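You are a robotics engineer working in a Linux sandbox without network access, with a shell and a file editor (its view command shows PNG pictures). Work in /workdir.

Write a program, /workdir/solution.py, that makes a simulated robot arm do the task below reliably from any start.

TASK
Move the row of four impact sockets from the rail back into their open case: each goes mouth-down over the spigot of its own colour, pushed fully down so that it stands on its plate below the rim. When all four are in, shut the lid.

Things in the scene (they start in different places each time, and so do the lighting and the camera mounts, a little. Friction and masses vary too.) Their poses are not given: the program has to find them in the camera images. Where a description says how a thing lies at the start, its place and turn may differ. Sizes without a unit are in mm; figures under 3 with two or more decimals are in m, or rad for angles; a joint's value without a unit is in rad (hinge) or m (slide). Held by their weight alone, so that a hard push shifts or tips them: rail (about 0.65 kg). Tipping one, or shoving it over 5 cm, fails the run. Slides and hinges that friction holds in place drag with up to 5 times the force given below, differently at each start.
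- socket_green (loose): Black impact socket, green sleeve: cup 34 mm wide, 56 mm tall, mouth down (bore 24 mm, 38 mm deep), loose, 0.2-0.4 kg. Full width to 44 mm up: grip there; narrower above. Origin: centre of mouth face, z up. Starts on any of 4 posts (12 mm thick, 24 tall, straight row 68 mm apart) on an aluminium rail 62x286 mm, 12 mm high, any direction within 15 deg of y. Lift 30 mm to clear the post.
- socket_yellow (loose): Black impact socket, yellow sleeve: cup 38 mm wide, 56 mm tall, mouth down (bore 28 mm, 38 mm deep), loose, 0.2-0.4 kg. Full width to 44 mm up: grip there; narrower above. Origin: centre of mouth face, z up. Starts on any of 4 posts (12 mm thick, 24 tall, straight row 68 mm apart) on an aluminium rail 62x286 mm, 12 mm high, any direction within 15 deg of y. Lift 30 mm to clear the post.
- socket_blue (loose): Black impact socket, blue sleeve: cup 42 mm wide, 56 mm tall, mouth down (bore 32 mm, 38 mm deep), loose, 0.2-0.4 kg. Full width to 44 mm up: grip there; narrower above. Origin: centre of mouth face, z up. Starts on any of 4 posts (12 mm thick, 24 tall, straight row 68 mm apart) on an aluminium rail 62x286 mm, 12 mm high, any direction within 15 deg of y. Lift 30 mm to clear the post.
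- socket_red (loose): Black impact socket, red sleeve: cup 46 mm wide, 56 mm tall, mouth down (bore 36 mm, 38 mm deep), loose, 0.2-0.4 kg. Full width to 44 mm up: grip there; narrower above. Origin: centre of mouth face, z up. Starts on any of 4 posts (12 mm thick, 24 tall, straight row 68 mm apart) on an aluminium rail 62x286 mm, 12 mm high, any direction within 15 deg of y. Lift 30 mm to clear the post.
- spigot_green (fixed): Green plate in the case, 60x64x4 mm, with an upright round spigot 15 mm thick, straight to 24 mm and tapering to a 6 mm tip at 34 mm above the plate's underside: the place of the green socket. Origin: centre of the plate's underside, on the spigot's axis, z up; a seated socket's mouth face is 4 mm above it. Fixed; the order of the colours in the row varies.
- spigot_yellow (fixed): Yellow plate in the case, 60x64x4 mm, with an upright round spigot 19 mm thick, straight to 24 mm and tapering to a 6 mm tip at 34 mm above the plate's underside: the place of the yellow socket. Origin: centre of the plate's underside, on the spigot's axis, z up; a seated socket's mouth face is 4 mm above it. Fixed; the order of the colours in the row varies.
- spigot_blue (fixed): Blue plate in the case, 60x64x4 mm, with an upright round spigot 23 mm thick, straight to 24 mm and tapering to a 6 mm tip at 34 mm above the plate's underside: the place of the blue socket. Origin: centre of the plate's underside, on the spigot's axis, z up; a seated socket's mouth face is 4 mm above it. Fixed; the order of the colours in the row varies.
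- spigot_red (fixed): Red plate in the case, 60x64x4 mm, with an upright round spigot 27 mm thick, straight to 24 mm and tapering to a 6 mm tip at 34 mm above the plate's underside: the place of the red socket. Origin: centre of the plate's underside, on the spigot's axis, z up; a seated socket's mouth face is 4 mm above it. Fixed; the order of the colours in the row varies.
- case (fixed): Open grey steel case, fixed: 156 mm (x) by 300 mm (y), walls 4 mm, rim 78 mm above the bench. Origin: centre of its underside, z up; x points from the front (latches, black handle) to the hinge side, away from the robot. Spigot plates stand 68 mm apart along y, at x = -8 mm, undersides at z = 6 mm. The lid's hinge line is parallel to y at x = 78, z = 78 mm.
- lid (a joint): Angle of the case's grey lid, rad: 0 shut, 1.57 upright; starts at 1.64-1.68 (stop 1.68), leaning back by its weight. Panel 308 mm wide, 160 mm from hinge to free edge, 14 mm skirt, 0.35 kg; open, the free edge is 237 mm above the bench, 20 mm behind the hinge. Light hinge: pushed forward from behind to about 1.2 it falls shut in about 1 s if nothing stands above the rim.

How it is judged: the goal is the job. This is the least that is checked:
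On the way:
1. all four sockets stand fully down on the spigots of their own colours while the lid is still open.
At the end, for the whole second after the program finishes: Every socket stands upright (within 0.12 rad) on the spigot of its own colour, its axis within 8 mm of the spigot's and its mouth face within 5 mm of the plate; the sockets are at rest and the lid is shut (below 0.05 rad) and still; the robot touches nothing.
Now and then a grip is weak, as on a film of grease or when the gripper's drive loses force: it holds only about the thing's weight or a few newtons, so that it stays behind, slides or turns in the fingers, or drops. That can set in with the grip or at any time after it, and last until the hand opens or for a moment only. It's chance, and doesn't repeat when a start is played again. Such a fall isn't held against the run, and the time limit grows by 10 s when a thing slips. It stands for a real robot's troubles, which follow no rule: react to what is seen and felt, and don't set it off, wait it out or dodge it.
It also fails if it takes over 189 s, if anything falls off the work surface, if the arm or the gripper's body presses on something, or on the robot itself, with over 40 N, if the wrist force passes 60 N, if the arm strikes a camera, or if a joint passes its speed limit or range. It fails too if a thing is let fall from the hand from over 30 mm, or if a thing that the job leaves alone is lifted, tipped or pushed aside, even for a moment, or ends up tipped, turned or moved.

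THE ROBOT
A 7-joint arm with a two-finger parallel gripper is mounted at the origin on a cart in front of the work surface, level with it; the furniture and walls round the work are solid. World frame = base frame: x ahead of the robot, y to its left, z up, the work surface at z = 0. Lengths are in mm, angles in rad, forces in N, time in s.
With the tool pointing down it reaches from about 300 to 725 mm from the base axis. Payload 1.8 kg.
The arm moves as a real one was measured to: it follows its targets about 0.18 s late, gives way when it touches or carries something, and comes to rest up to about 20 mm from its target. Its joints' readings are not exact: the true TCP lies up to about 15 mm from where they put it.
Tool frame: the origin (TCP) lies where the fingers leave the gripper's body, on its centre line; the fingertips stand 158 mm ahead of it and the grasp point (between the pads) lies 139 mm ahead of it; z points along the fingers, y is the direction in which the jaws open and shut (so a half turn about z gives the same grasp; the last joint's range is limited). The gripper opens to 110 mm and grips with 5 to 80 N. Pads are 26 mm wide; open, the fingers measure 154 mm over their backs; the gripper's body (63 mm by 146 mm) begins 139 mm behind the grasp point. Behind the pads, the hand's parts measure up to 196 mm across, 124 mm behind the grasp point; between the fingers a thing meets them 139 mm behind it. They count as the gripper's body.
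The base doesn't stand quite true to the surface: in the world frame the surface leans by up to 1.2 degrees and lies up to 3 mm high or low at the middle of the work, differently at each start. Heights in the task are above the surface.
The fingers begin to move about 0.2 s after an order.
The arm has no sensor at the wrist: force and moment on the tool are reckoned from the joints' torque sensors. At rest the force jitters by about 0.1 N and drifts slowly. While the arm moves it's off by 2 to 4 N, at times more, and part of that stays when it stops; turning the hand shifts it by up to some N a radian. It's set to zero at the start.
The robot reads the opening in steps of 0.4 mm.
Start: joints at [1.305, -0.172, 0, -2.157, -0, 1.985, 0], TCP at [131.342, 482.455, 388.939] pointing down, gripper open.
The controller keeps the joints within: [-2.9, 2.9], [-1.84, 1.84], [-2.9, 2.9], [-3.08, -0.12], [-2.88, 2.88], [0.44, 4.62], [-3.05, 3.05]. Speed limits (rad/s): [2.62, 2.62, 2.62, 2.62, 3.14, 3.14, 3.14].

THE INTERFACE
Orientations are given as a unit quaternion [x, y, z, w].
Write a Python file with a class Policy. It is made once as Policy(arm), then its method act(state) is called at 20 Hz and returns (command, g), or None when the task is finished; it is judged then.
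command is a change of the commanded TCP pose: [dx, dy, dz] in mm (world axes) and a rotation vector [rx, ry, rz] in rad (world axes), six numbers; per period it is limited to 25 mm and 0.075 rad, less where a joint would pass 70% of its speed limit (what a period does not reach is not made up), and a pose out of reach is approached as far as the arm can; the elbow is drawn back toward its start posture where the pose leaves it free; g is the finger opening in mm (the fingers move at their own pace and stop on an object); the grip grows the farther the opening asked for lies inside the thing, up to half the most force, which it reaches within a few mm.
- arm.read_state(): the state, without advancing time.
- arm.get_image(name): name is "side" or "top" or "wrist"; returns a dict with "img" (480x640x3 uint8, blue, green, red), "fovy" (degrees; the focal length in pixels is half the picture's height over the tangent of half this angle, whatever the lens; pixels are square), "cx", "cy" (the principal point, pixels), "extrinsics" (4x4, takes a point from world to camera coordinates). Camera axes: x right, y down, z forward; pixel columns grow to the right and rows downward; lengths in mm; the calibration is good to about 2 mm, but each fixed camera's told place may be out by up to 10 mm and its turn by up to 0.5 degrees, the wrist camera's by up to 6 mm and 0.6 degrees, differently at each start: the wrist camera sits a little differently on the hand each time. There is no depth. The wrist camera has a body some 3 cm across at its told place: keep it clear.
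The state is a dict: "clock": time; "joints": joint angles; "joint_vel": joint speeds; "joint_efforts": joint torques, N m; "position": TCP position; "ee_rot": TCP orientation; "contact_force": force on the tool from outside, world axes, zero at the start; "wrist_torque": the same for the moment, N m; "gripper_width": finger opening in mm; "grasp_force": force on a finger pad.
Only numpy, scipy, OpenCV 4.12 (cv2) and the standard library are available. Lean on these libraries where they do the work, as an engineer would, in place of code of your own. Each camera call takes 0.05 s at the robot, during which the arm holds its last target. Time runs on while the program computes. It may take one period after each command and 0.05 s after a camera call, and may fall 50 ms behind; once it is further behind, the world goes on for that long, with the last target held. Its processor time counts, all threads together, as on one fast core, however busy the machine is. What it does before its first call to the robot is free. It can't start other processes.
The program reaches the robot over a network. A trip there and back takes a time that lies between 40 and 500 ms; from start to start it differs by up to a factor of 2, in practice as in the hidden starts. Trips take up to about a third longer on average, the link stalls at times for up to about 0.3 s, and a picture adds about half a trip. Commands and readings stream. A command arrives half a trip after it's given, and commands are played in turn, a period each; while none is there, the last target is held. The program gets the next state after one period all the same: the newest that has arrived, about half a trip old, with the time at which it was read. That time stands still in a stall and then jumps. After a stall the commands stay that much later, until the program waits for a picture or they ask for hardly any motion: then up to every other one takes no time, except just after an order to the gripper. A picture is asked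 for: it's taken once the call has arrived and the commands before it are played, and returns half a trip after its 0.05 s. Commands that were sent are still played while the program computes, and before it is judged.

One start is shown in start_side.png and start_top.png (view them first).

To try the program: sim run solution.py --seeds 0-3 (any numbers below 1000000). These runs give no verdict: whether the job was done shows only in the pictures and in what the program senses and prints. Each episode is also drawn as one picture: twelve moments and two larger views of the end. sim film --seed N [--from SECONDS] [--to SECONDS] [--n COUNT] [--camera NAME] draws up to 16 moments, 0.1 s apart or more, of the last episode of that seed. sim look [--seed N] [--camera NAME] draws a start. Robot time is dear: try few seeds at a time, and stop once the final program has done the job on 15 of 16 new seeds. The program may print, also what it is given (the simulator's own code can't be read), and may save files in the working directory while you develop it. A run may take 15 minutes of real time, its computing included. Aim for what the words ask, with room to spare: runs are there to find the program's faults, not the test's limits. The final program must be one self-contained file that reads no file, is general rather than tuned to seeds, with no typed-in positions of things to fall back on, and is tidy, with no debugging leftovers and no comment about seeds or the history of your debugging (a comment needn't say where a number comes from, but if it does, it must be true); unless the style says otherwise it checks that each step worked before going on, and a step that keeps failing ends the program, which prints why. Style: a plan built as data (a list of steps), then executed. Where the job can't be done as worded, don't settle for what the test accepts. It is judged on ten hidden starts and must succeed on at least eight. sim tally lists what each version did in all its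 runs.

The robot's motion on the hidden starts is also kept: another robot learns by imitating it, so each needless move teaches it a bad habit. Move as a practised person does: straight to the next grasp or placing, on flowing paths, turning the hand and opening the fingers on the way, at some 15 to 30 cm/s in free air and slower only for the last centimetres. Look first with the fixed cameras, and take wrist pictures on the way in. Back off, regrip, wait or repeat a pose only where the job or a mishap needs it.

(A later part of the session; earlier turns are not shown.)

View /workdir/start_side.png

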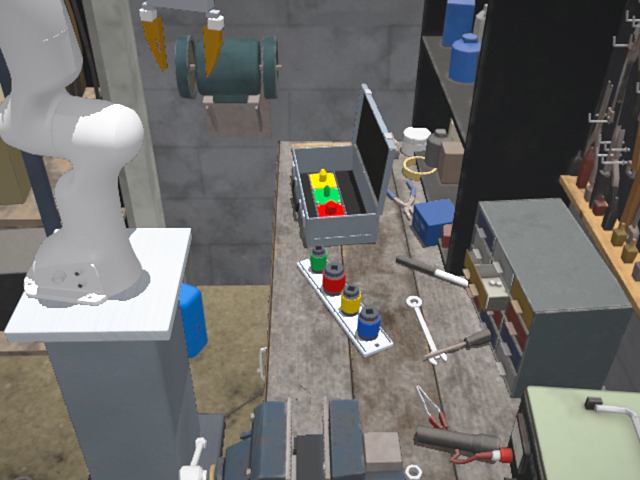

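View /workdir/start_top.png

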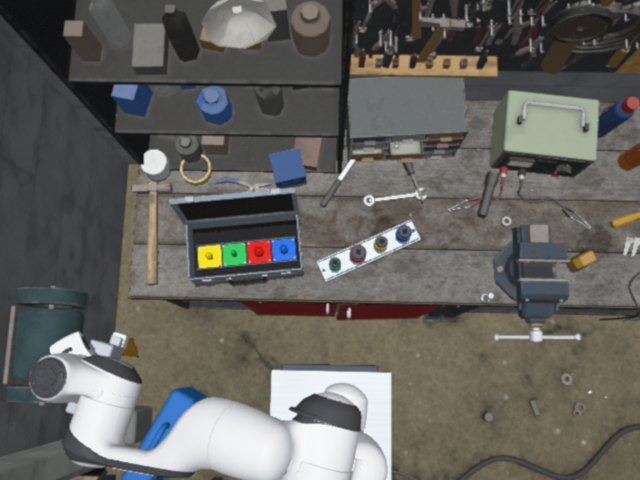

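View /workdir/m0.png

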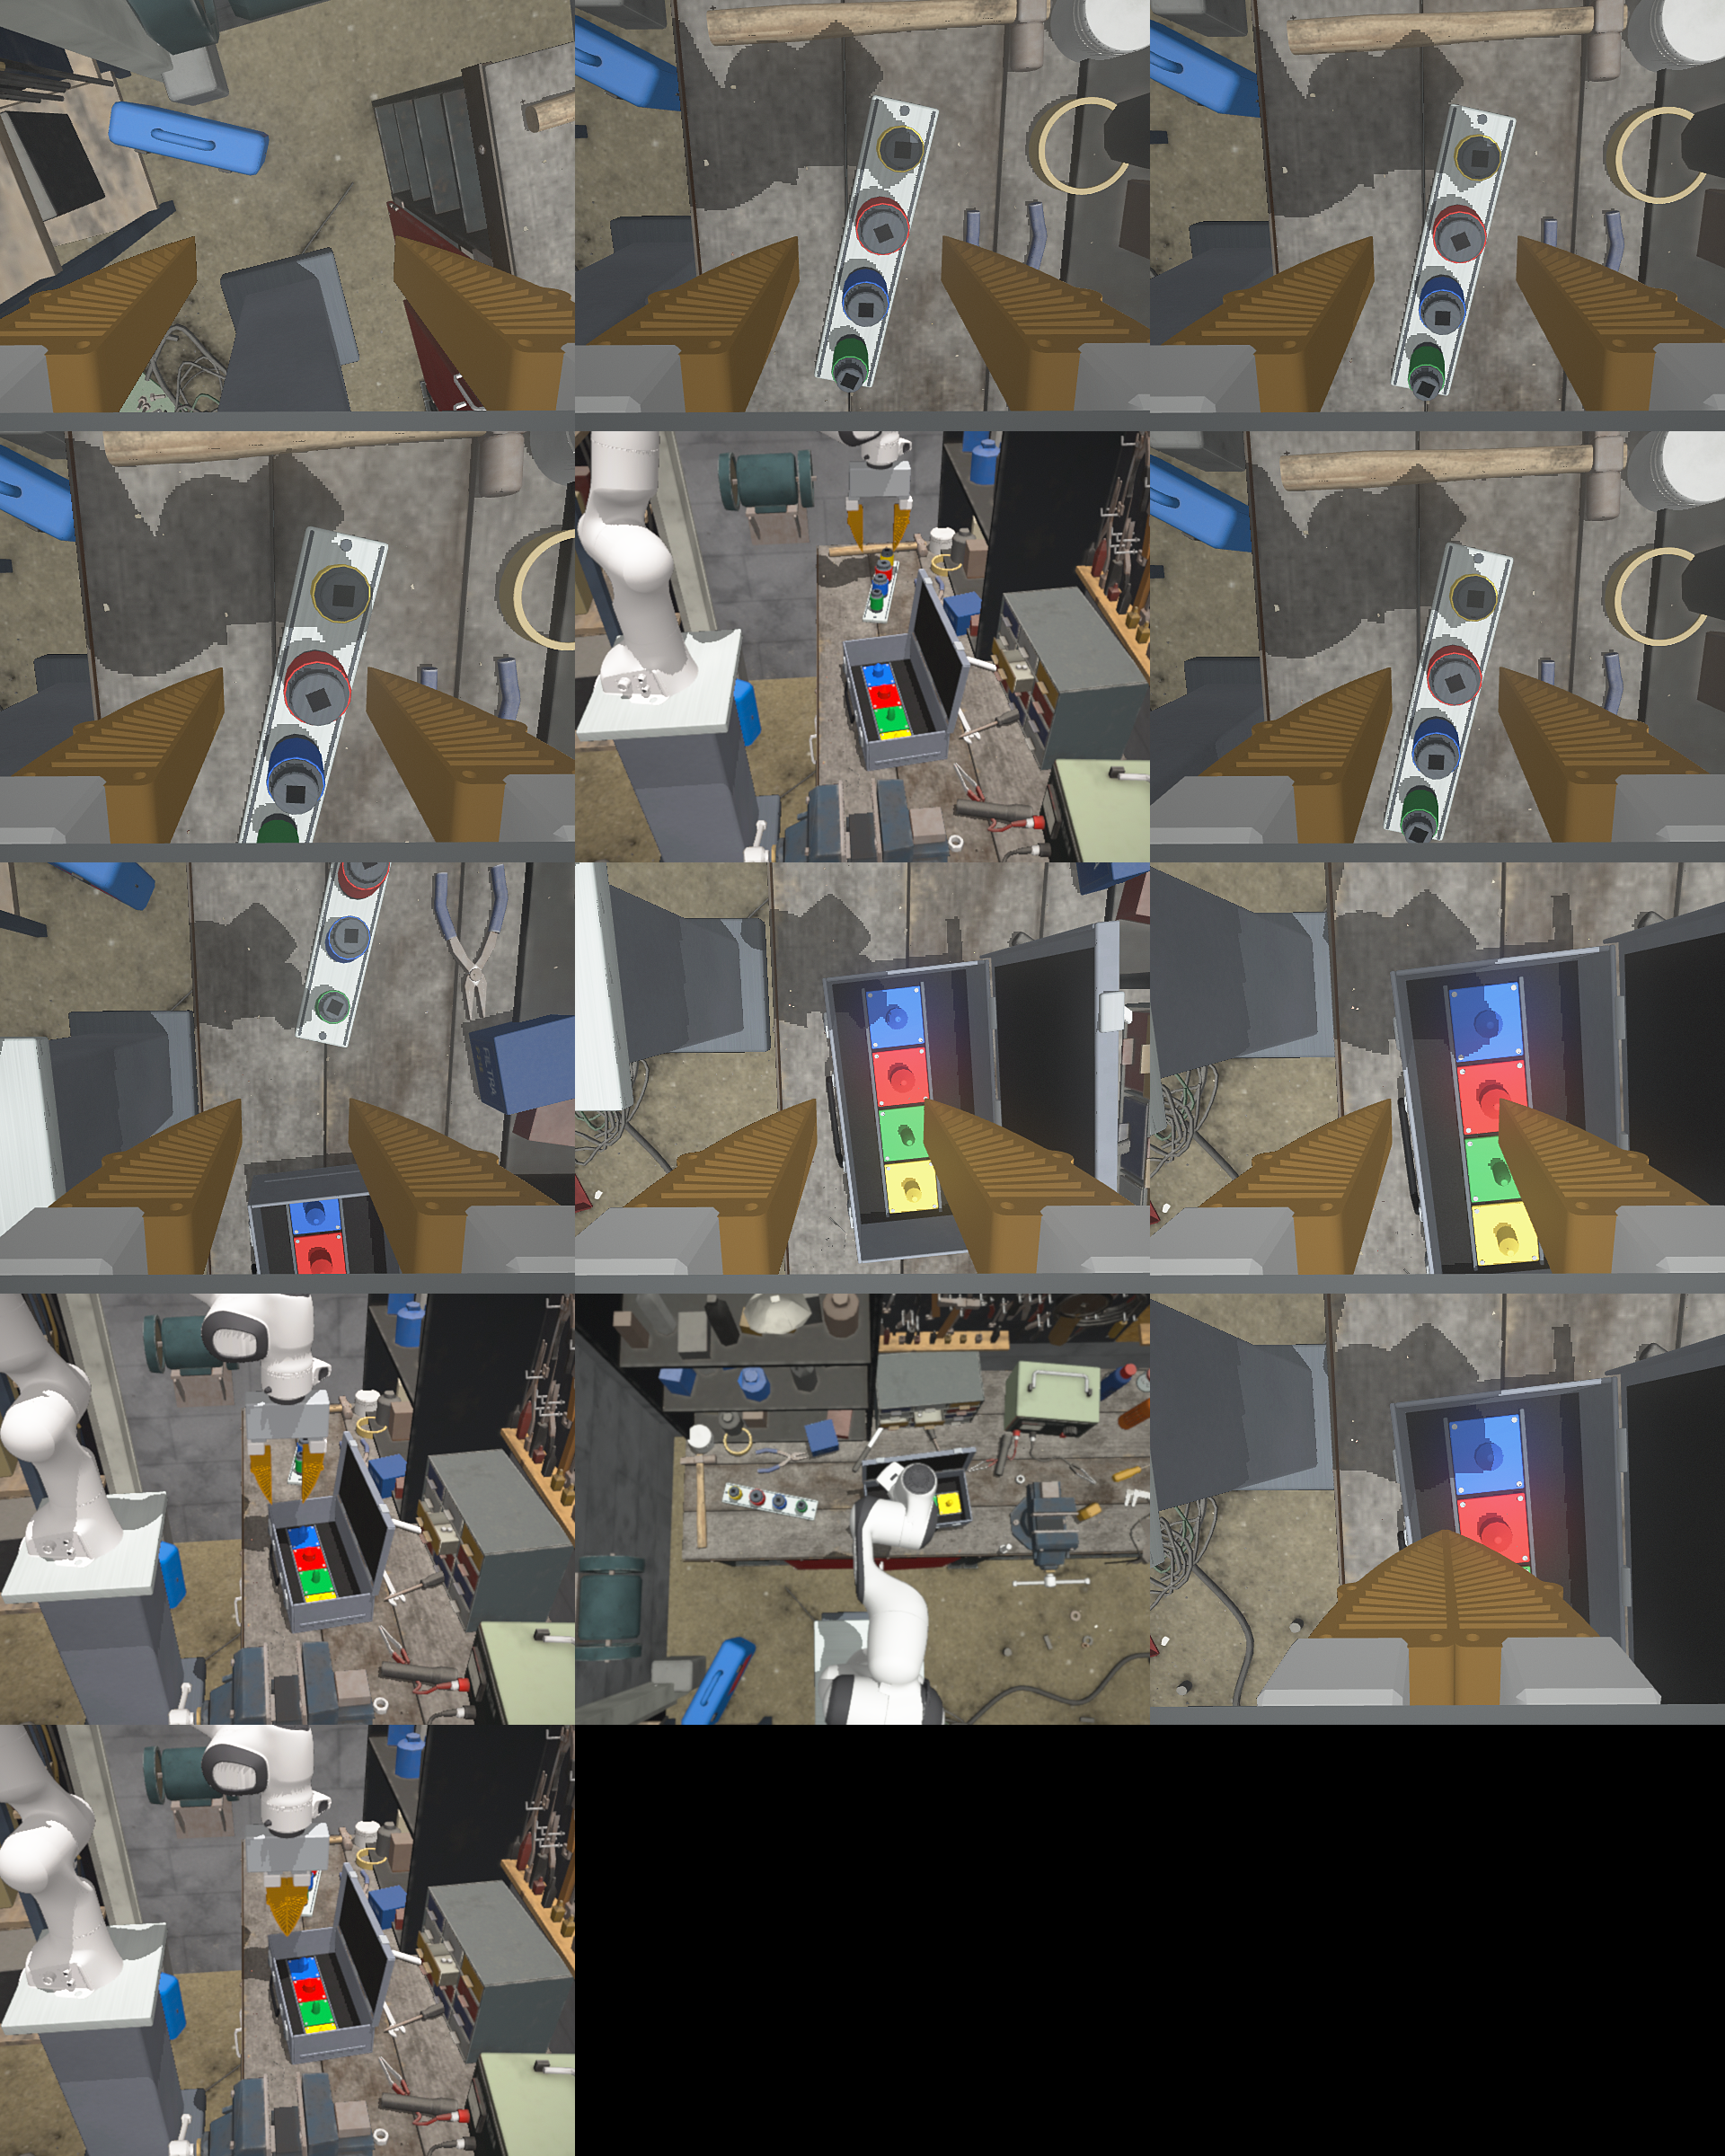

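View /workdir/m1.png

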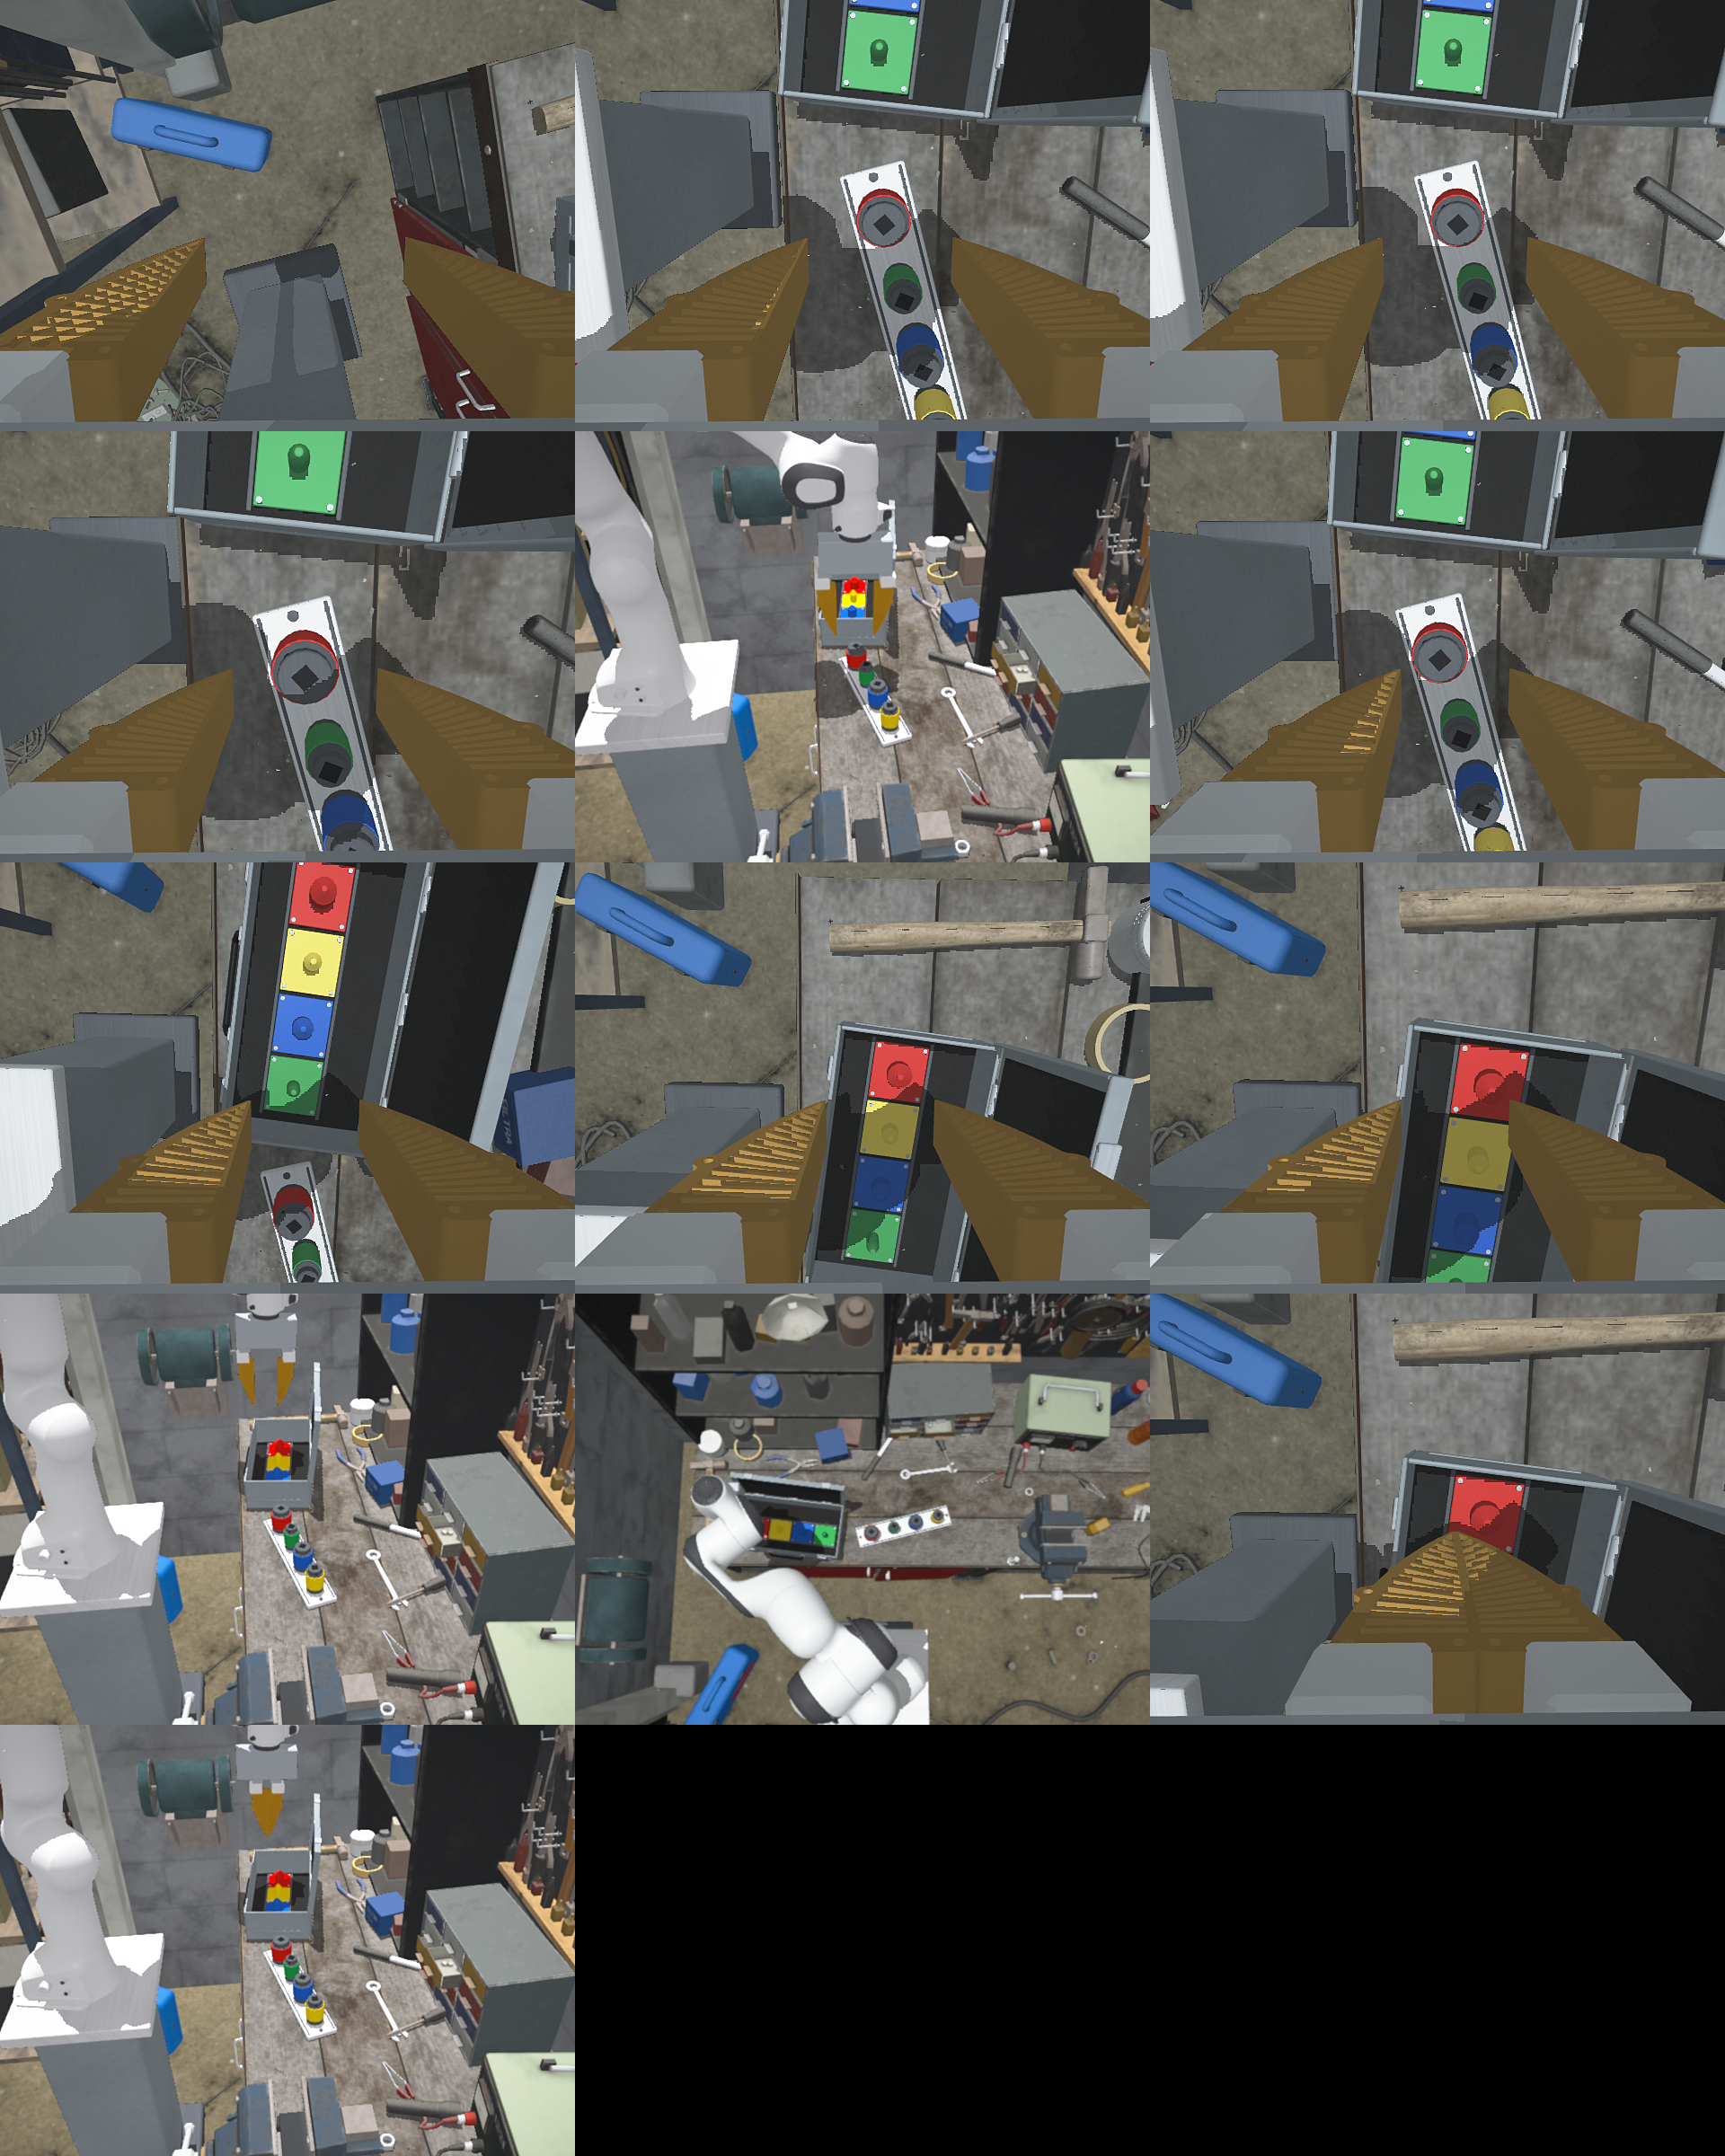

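```bash
cd /workdir; cat > v3.py <<'E'
import pickle,glob,cv2,numpy as np
P=[pickle.load(open(f,'rb'))[1] for f in sorted(glob.glob('d/p1_*.pkl'))]
z=lambda im,x,y,w=150,h=260:cv2.resize(im[y:y+h,x:x+w],None,fx=4,fy=4,interpolation=cv2.INTER_NEAREST)
a=np.hstack([z(P[0][4]['img'],280,190),z(P[1][4]['img'],280,210),z(P[1][9]['img'],290,190)])
b=np.hstack([z(P[0][1]['img'],100,240,150,150),z(P[1][1]['img'],420,240,150,150),cv2.resize(P[1][5]['img'][230:330,280:380],None,fx=6,fy=6)])
cv2.imwrite('m.png',np.vstack([a,b]))
E
python3 v3.py
```

View /workdir/m.png

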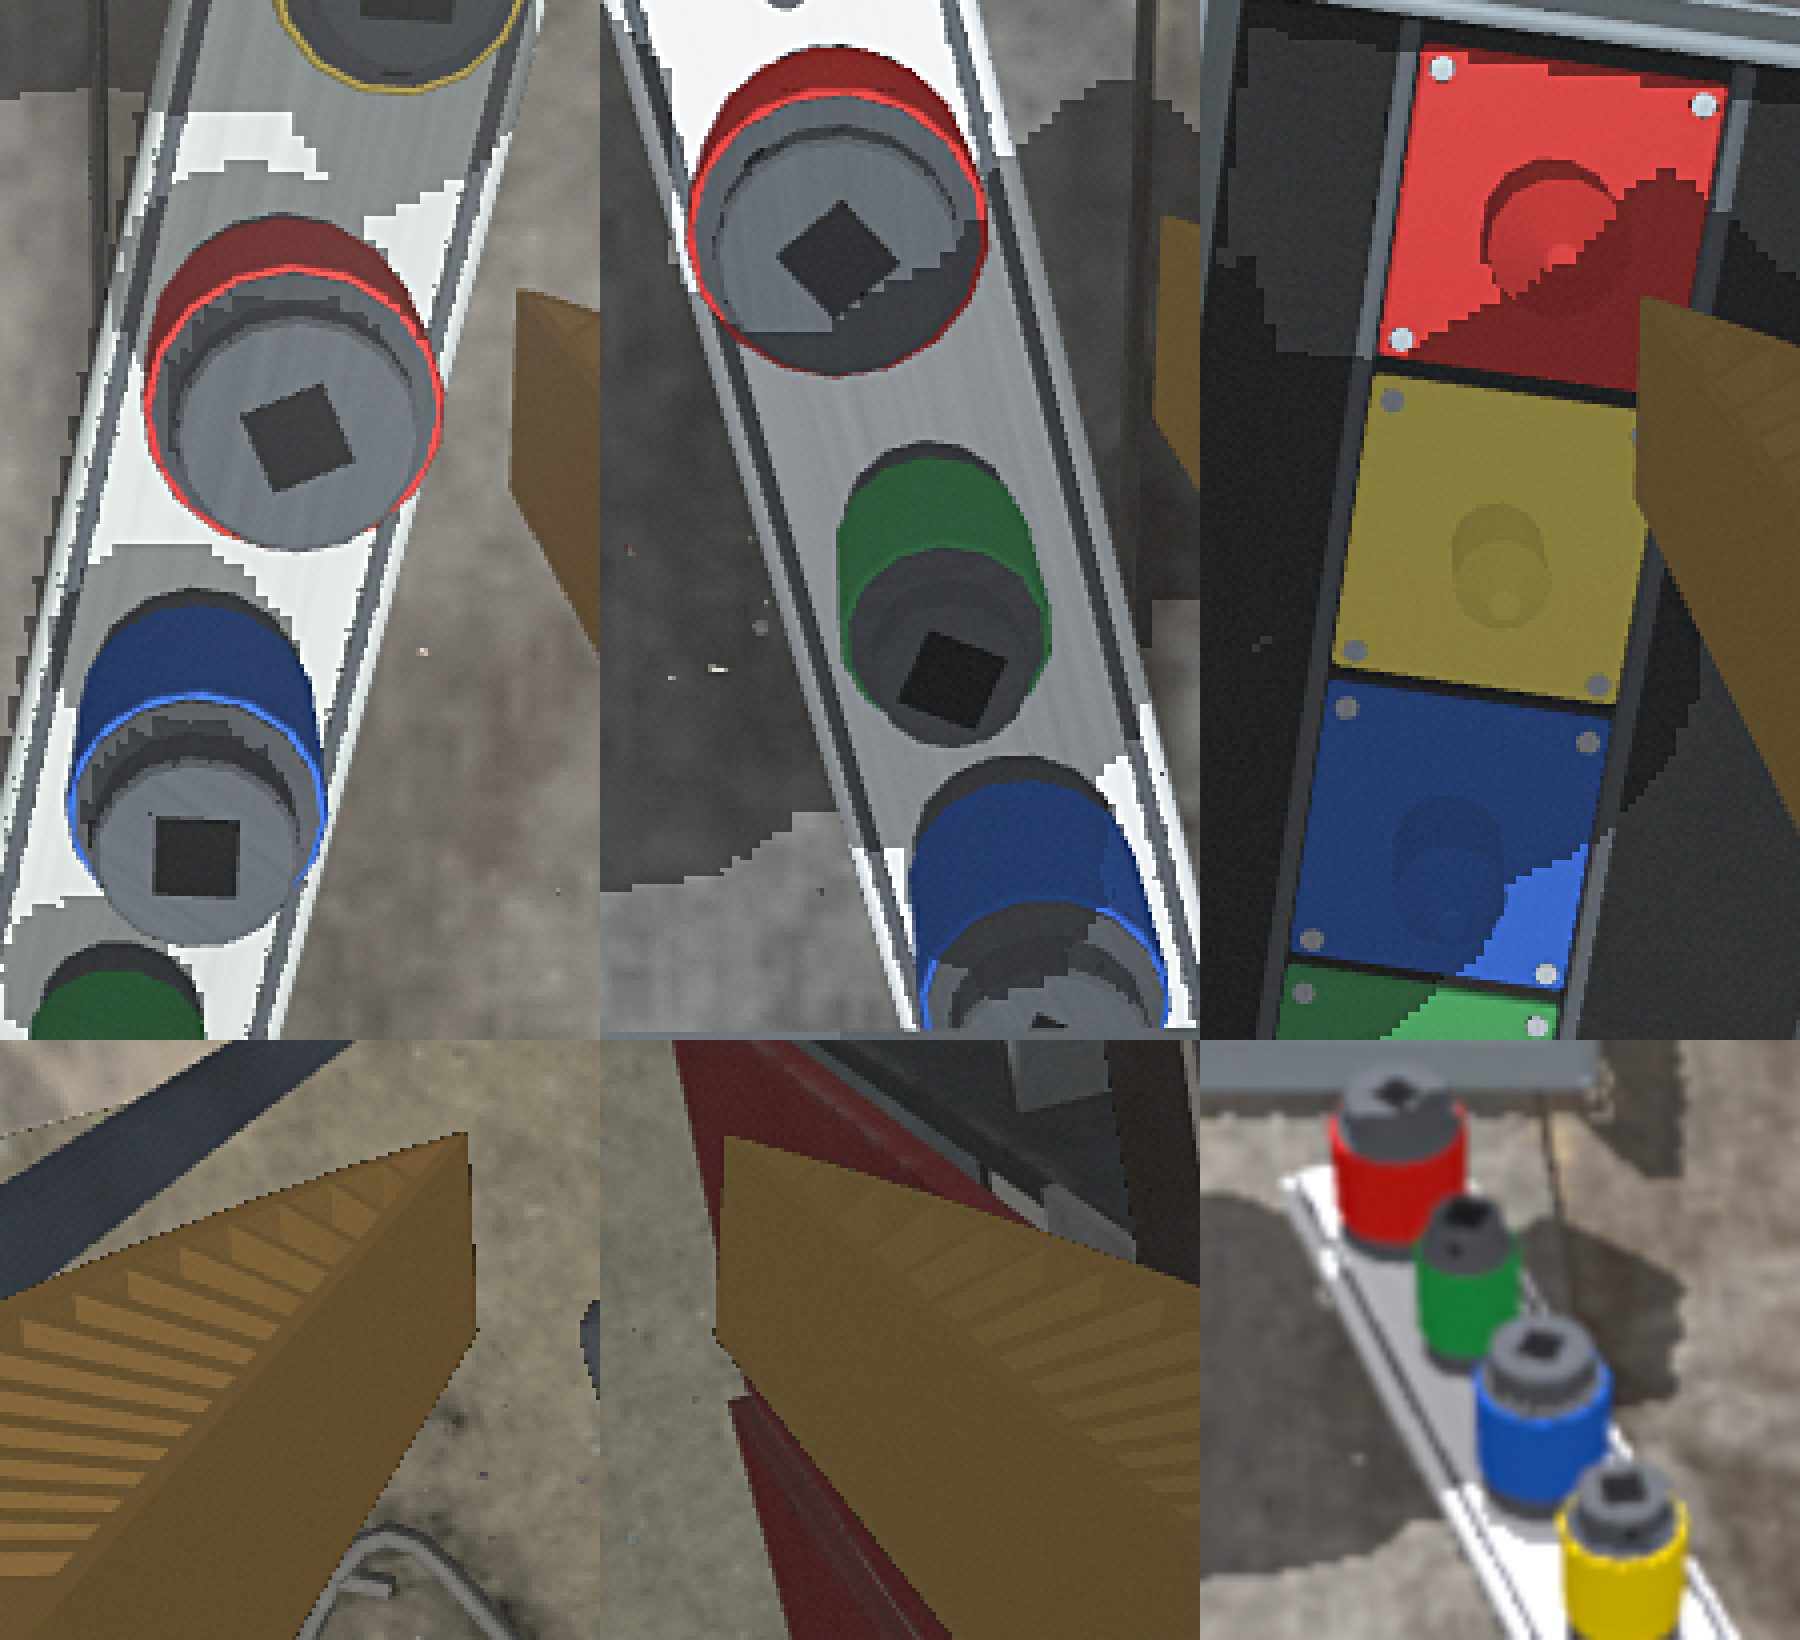

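```bash
cd /workdir; cat > v4.py <<'E'
import pickle,glob,cv2,numpy as np
from scipy.spatial.transform import Rotation as R
from scipy.optimize import least_squares
np.set_printoptions(precision=2,suppress=True,linewidth=200)
P=[pickle.load(open(f,'rb'))[1] for f in sorted(glob.glob('d/p1_*.pkl'))]
S=[pickle.load(open(f,'rb')) for f in sorted(glob.glob('d/s_*.pkl'))]
for d in S:
    im=d['wrist']['img'];h=cv2.cvtColor(im,cv2.COLOR_BGR2HSV)
    print('finger',[np.percentile(np.r_[h[320:370,100:170,k].ravel(),h[320:370,500:570,k].ravel()],[1,50,99]) for k in range(3)], 'floor',np.percentile(h[150:250,320:380].reshape(-1,3),[50,99],axis=0).ravel())
for p in P:
  for q in p:
    if q['name']!='wrist':continue
    h=cv2.cvtColor(q['img'],cv2.COLOR_BGR2HSV);m=(h[...,1]>90)&(h[...,2]>40)
    hh=np.bincount(h[...,0][m],minlength=180);print({i:int(v) for i,v in enumerate(hh) if v>120})
# manual points on blue socket, zoomed picture coordinates
p=P[0][4];f=240/np.tan(np.radians(p['fovy'])/2);Ti=np.linalg.inv(p['extrinsics'])
def ray(u,v):
    d=Ti[:3,:3]@[(280+u/4-.5-p['cx'])/f,(190+v/4-.5-p['cy'])/f,1];return d/-d[2]
o=Ti[:3,3];print(o)
for name,r,hole,mouth,s0,s1o,s1i,l,rr in (('blue',21,(196,858),(196,589),(196,605),(198,692),(198,701),(68,805),(328,810)),('red',23,(297,437),(283,213),(283,220),(292,265),(292,274),(144,402),(444,405))):
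    # solve top depth from mouth near edge
    a,b=ray(*hole),ray(*mouth)
    D=(r+56*(-b[1])*1)/( b[1]-a[1]); y=a[1]*D
    print(name,'top depth',D,'z',o[2]-D)
    for e in (.5,.7,1):
        print(e,[56-((y+r+k)/ray(*s)[1]-D) for s,k in((s0,e),(s1o,e),(s1i,0))])
    print('radius',(ray(*rr)[0]-ray(*l)[0])*(D+16)/2)
E
python3 v4.py
```

```text
finger [array([17., 18., 19.]), array([128., 137., 145.]), array([ 94., 101., 137.])] floor [ 22.  46. 126.  25.  52. 140.]
finger [array([18., 19., 20.]), array([126., 133., 144.]), array([ 88.,  94., 206.])] floor [ 26.  36. 106.  45.  43. 118.]
finger [array([18., 19., 20.]), array([127., 141., 148.]), array([ 72., 124., 225.])] floor [ 24.  42. 114.  30.  49. 128.]
finger [array([18., 19., 20.]), array([128., 134., 140.]), array([ 98., 101., 115.])] floor [ 25.  42. 127.  30.  48. 141.]
finger [array([18., 19., 20.]), array([123., 133., 144.]), array([ 78.,  83., 153.])] floor [ 22.  45. 122.  26.  50. 136.]
finger [array([17., 19., 20.]), array([123., 133., 145.]), array([ 79.,  84., 167.])] floor [ 23.  43. 139.  30.  48. 155.]
finger [array([17., 19., 20.]), array([126., 136., 146.]), array([ 75.,  79., 118.])] floor [ 21.  51. 123.  24.  57. 137.]
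finger [array([18., 19., 20.]), array([128., 139., 146.]), array([ 76.,  85., 160.])] floor [ 22.    51.   113.    26.01  57.   127.  ]
{0: 161, 1: 430, 2: 1222, 3: 1232, 4: 978, 5: 431, 6: 179, 17: 1877, 18: 36630, 19: 9214, 106: 755, 107: 6774, 108: 1169}
{1: 513, 17: 4446, 18: 32709, 19: 7774, 24: 219, 66: 249, 67: 336, 68: 238, 105: 297, 106: 2541, 107: 3524, 108: 859, 110: 323, 111: 447}
{1: 504, 17: 4455, 18: 32640, 19: 7809, 24: 227, 66: 269, 67: 354, 68: 210, 105: 289, 106: 2677, 107: 3531, 108: 1031, 110: 316, 111: 460}
{0: 179, 1: 837, 17: 4022, 18: 33341, 19: 7607, 24: 365, 25: 123, 66: 166, 67: 496, 68: 257, 105: 222, 106: 1490, 107: 3305, 108: 761, 110: 1100, 111: 302}
{1: 547, 17: 4308, 18: 30404, 19: 6964, 24: 216, 66: 267, 67: 435, 68: 206, 105: 341, 106: 2548, 107: 3368, 108: 919, 110: 443, 111: 407}
{0: 384, 1: 2580, 17: 3232, 18: 31894, 19: 6660, 106: 1200, 107: 1598, 108: 454, 109: 2531, 110: 6298, 111: 1462}
{0: 989, 1: 1275, 16: 194, 17: 1648, 18: 28807, 19: 9232, 20: 1897, 24: 234, 26: 132, 30: 2298, 63: 201, 64: 922, 65: 990, 66: 256, 107: 347, 108: 1566, 109: 1293, 110: 734, 111: 664, 112: 654, 113: 123, 178: 405, 179: 945}
{0: 1420, 1: 1445, 13: 268, 14: 332, 15: 455, 16: 579, 17: 1883, 18: 28044, 19: 8423, 20: 1859, 24: 401, 25: 172, 26: 227, 27: 127, 30: 3270, 65: 889, 66: 1520, 107: 1192, 108: 689, 109: 779, 110: 341, 111: 1229, 112: 513, 113: 490, 114: 381, 115: 341, 116: 137, 177: 174, 178: 448, 179: 1049}
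{0: 1342, 1: 866, 14: 165, 15: 539, 16: 1207, 17: 3319, 18: 23506, 19: 2854, 107: 1053, 108: 905, 109: 1200, 110: 369, 111: 1307, 112: 580, 113: 462, 114: 180, 115: 126, 176: 133, 177: 232, 178: 727, 179: 1179}
{0: 1763, 1: 1802, 2: 1136, 3: 239, 18: 1168, 19: 30763, 20: 15453, 21: 406, 106: 957, 107: 2846, 108: 5101, 178: 488, 179: 1137}
{0: 249, 1: 342, 18: 1201, 19: 31220, 20: 13459, 21: 143, 26: 869, 27: 145, 67: 463, 68: 5934, 69: 733, 109: 273, 110: 1242, 111: 325}
{0: 229, 1: 358, 18: 1239, 19: 31243, 20: 13409, 21: 128, 26: 888, 27: 124, 67: 422, 68: 5984, 69: 732, 109: 292, 110: 1184, 111: 330}
{0: 357, 1: 588, 18: 1288, 19: 31262, 20: 13329, 21: 145, 67: 605, 68: 7895, 69: 907, 110: 1314, 111: 439}
{0: 288, 1: 432, 18: 1122, 19: 29553, 20: 12376, 21: 167, 26: 811, 67: 481, 68: 6422, 69: 760, 109: 183, 110: 1125, 111: 330}
{0: 2745, 1: 2633, 18: 1270, 19: 29300, 20: 12444, 21: 211, 26: 457, 28: 1658, 29: 1871, 67: 873, 68: 3036, 69: 194, 105: 131, 106: 1483, 107: 1283, 108: 1751, 109: 2856, 110: 6772, 111: 921}
{0: 1730, 1: 1928, 18: 1043, 19: 29715, 20: 12296, 21: 177, 26: 2839, 27: 326, 28: 147, 67: 1362, 68: 1434, 105: 130, 106: 2030, 107: 3296, 108: 4935, 110: 2379, 111: 710}
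{0: 3022, 1: 2599, 18: 1343, 19: 29027, 20: 12608, 21: 208, 26: 4399, 27: 693, 67: 1142, 68: 879, 69: 121, 105: 178, 106: 2578, 107: 3730, 108: 5105, 109: 260, 110: 3610, 111: 975}
{0: 2866, 1: 2255, 18: 1166, 19: 22224, 20: 9219, 21: 186, 105: 220, 106: 2635, 107: 3640, 108: 4951}
[510.26 406.27 324.1 ]
blue top depth 264.0519499615454 z 60.048552775169355
0.5 [np.float64(8.149498521304622), np.float64(41.8930216242706), np.float64(44.03869346953013)]
0.7 [np.float64(8.589168195924458), np.float64(42.285125132755184), np.float64(44.03869346953013)]
1 [np.float64(9.248672707854269), np.float64(42.87328039548203), np.float64(44.03869346953013)]
radius 21.822691255973886
red top depth 269.2567406745028 z 54.843762062211965
0.5 [np.float64(8.02021165807713), np.float64(40.81361612930294), np.float64(44.64889077312887)]
0.7 [np.float64(8.911269496942111), np.float64(41.612563453002), np.float64(44.64889077312887)]
1 [np.float64(10.247856255239526), np.float64(42.81098443855052), np.float64(44.64889077312887)]
radius 24.349883178770458
```

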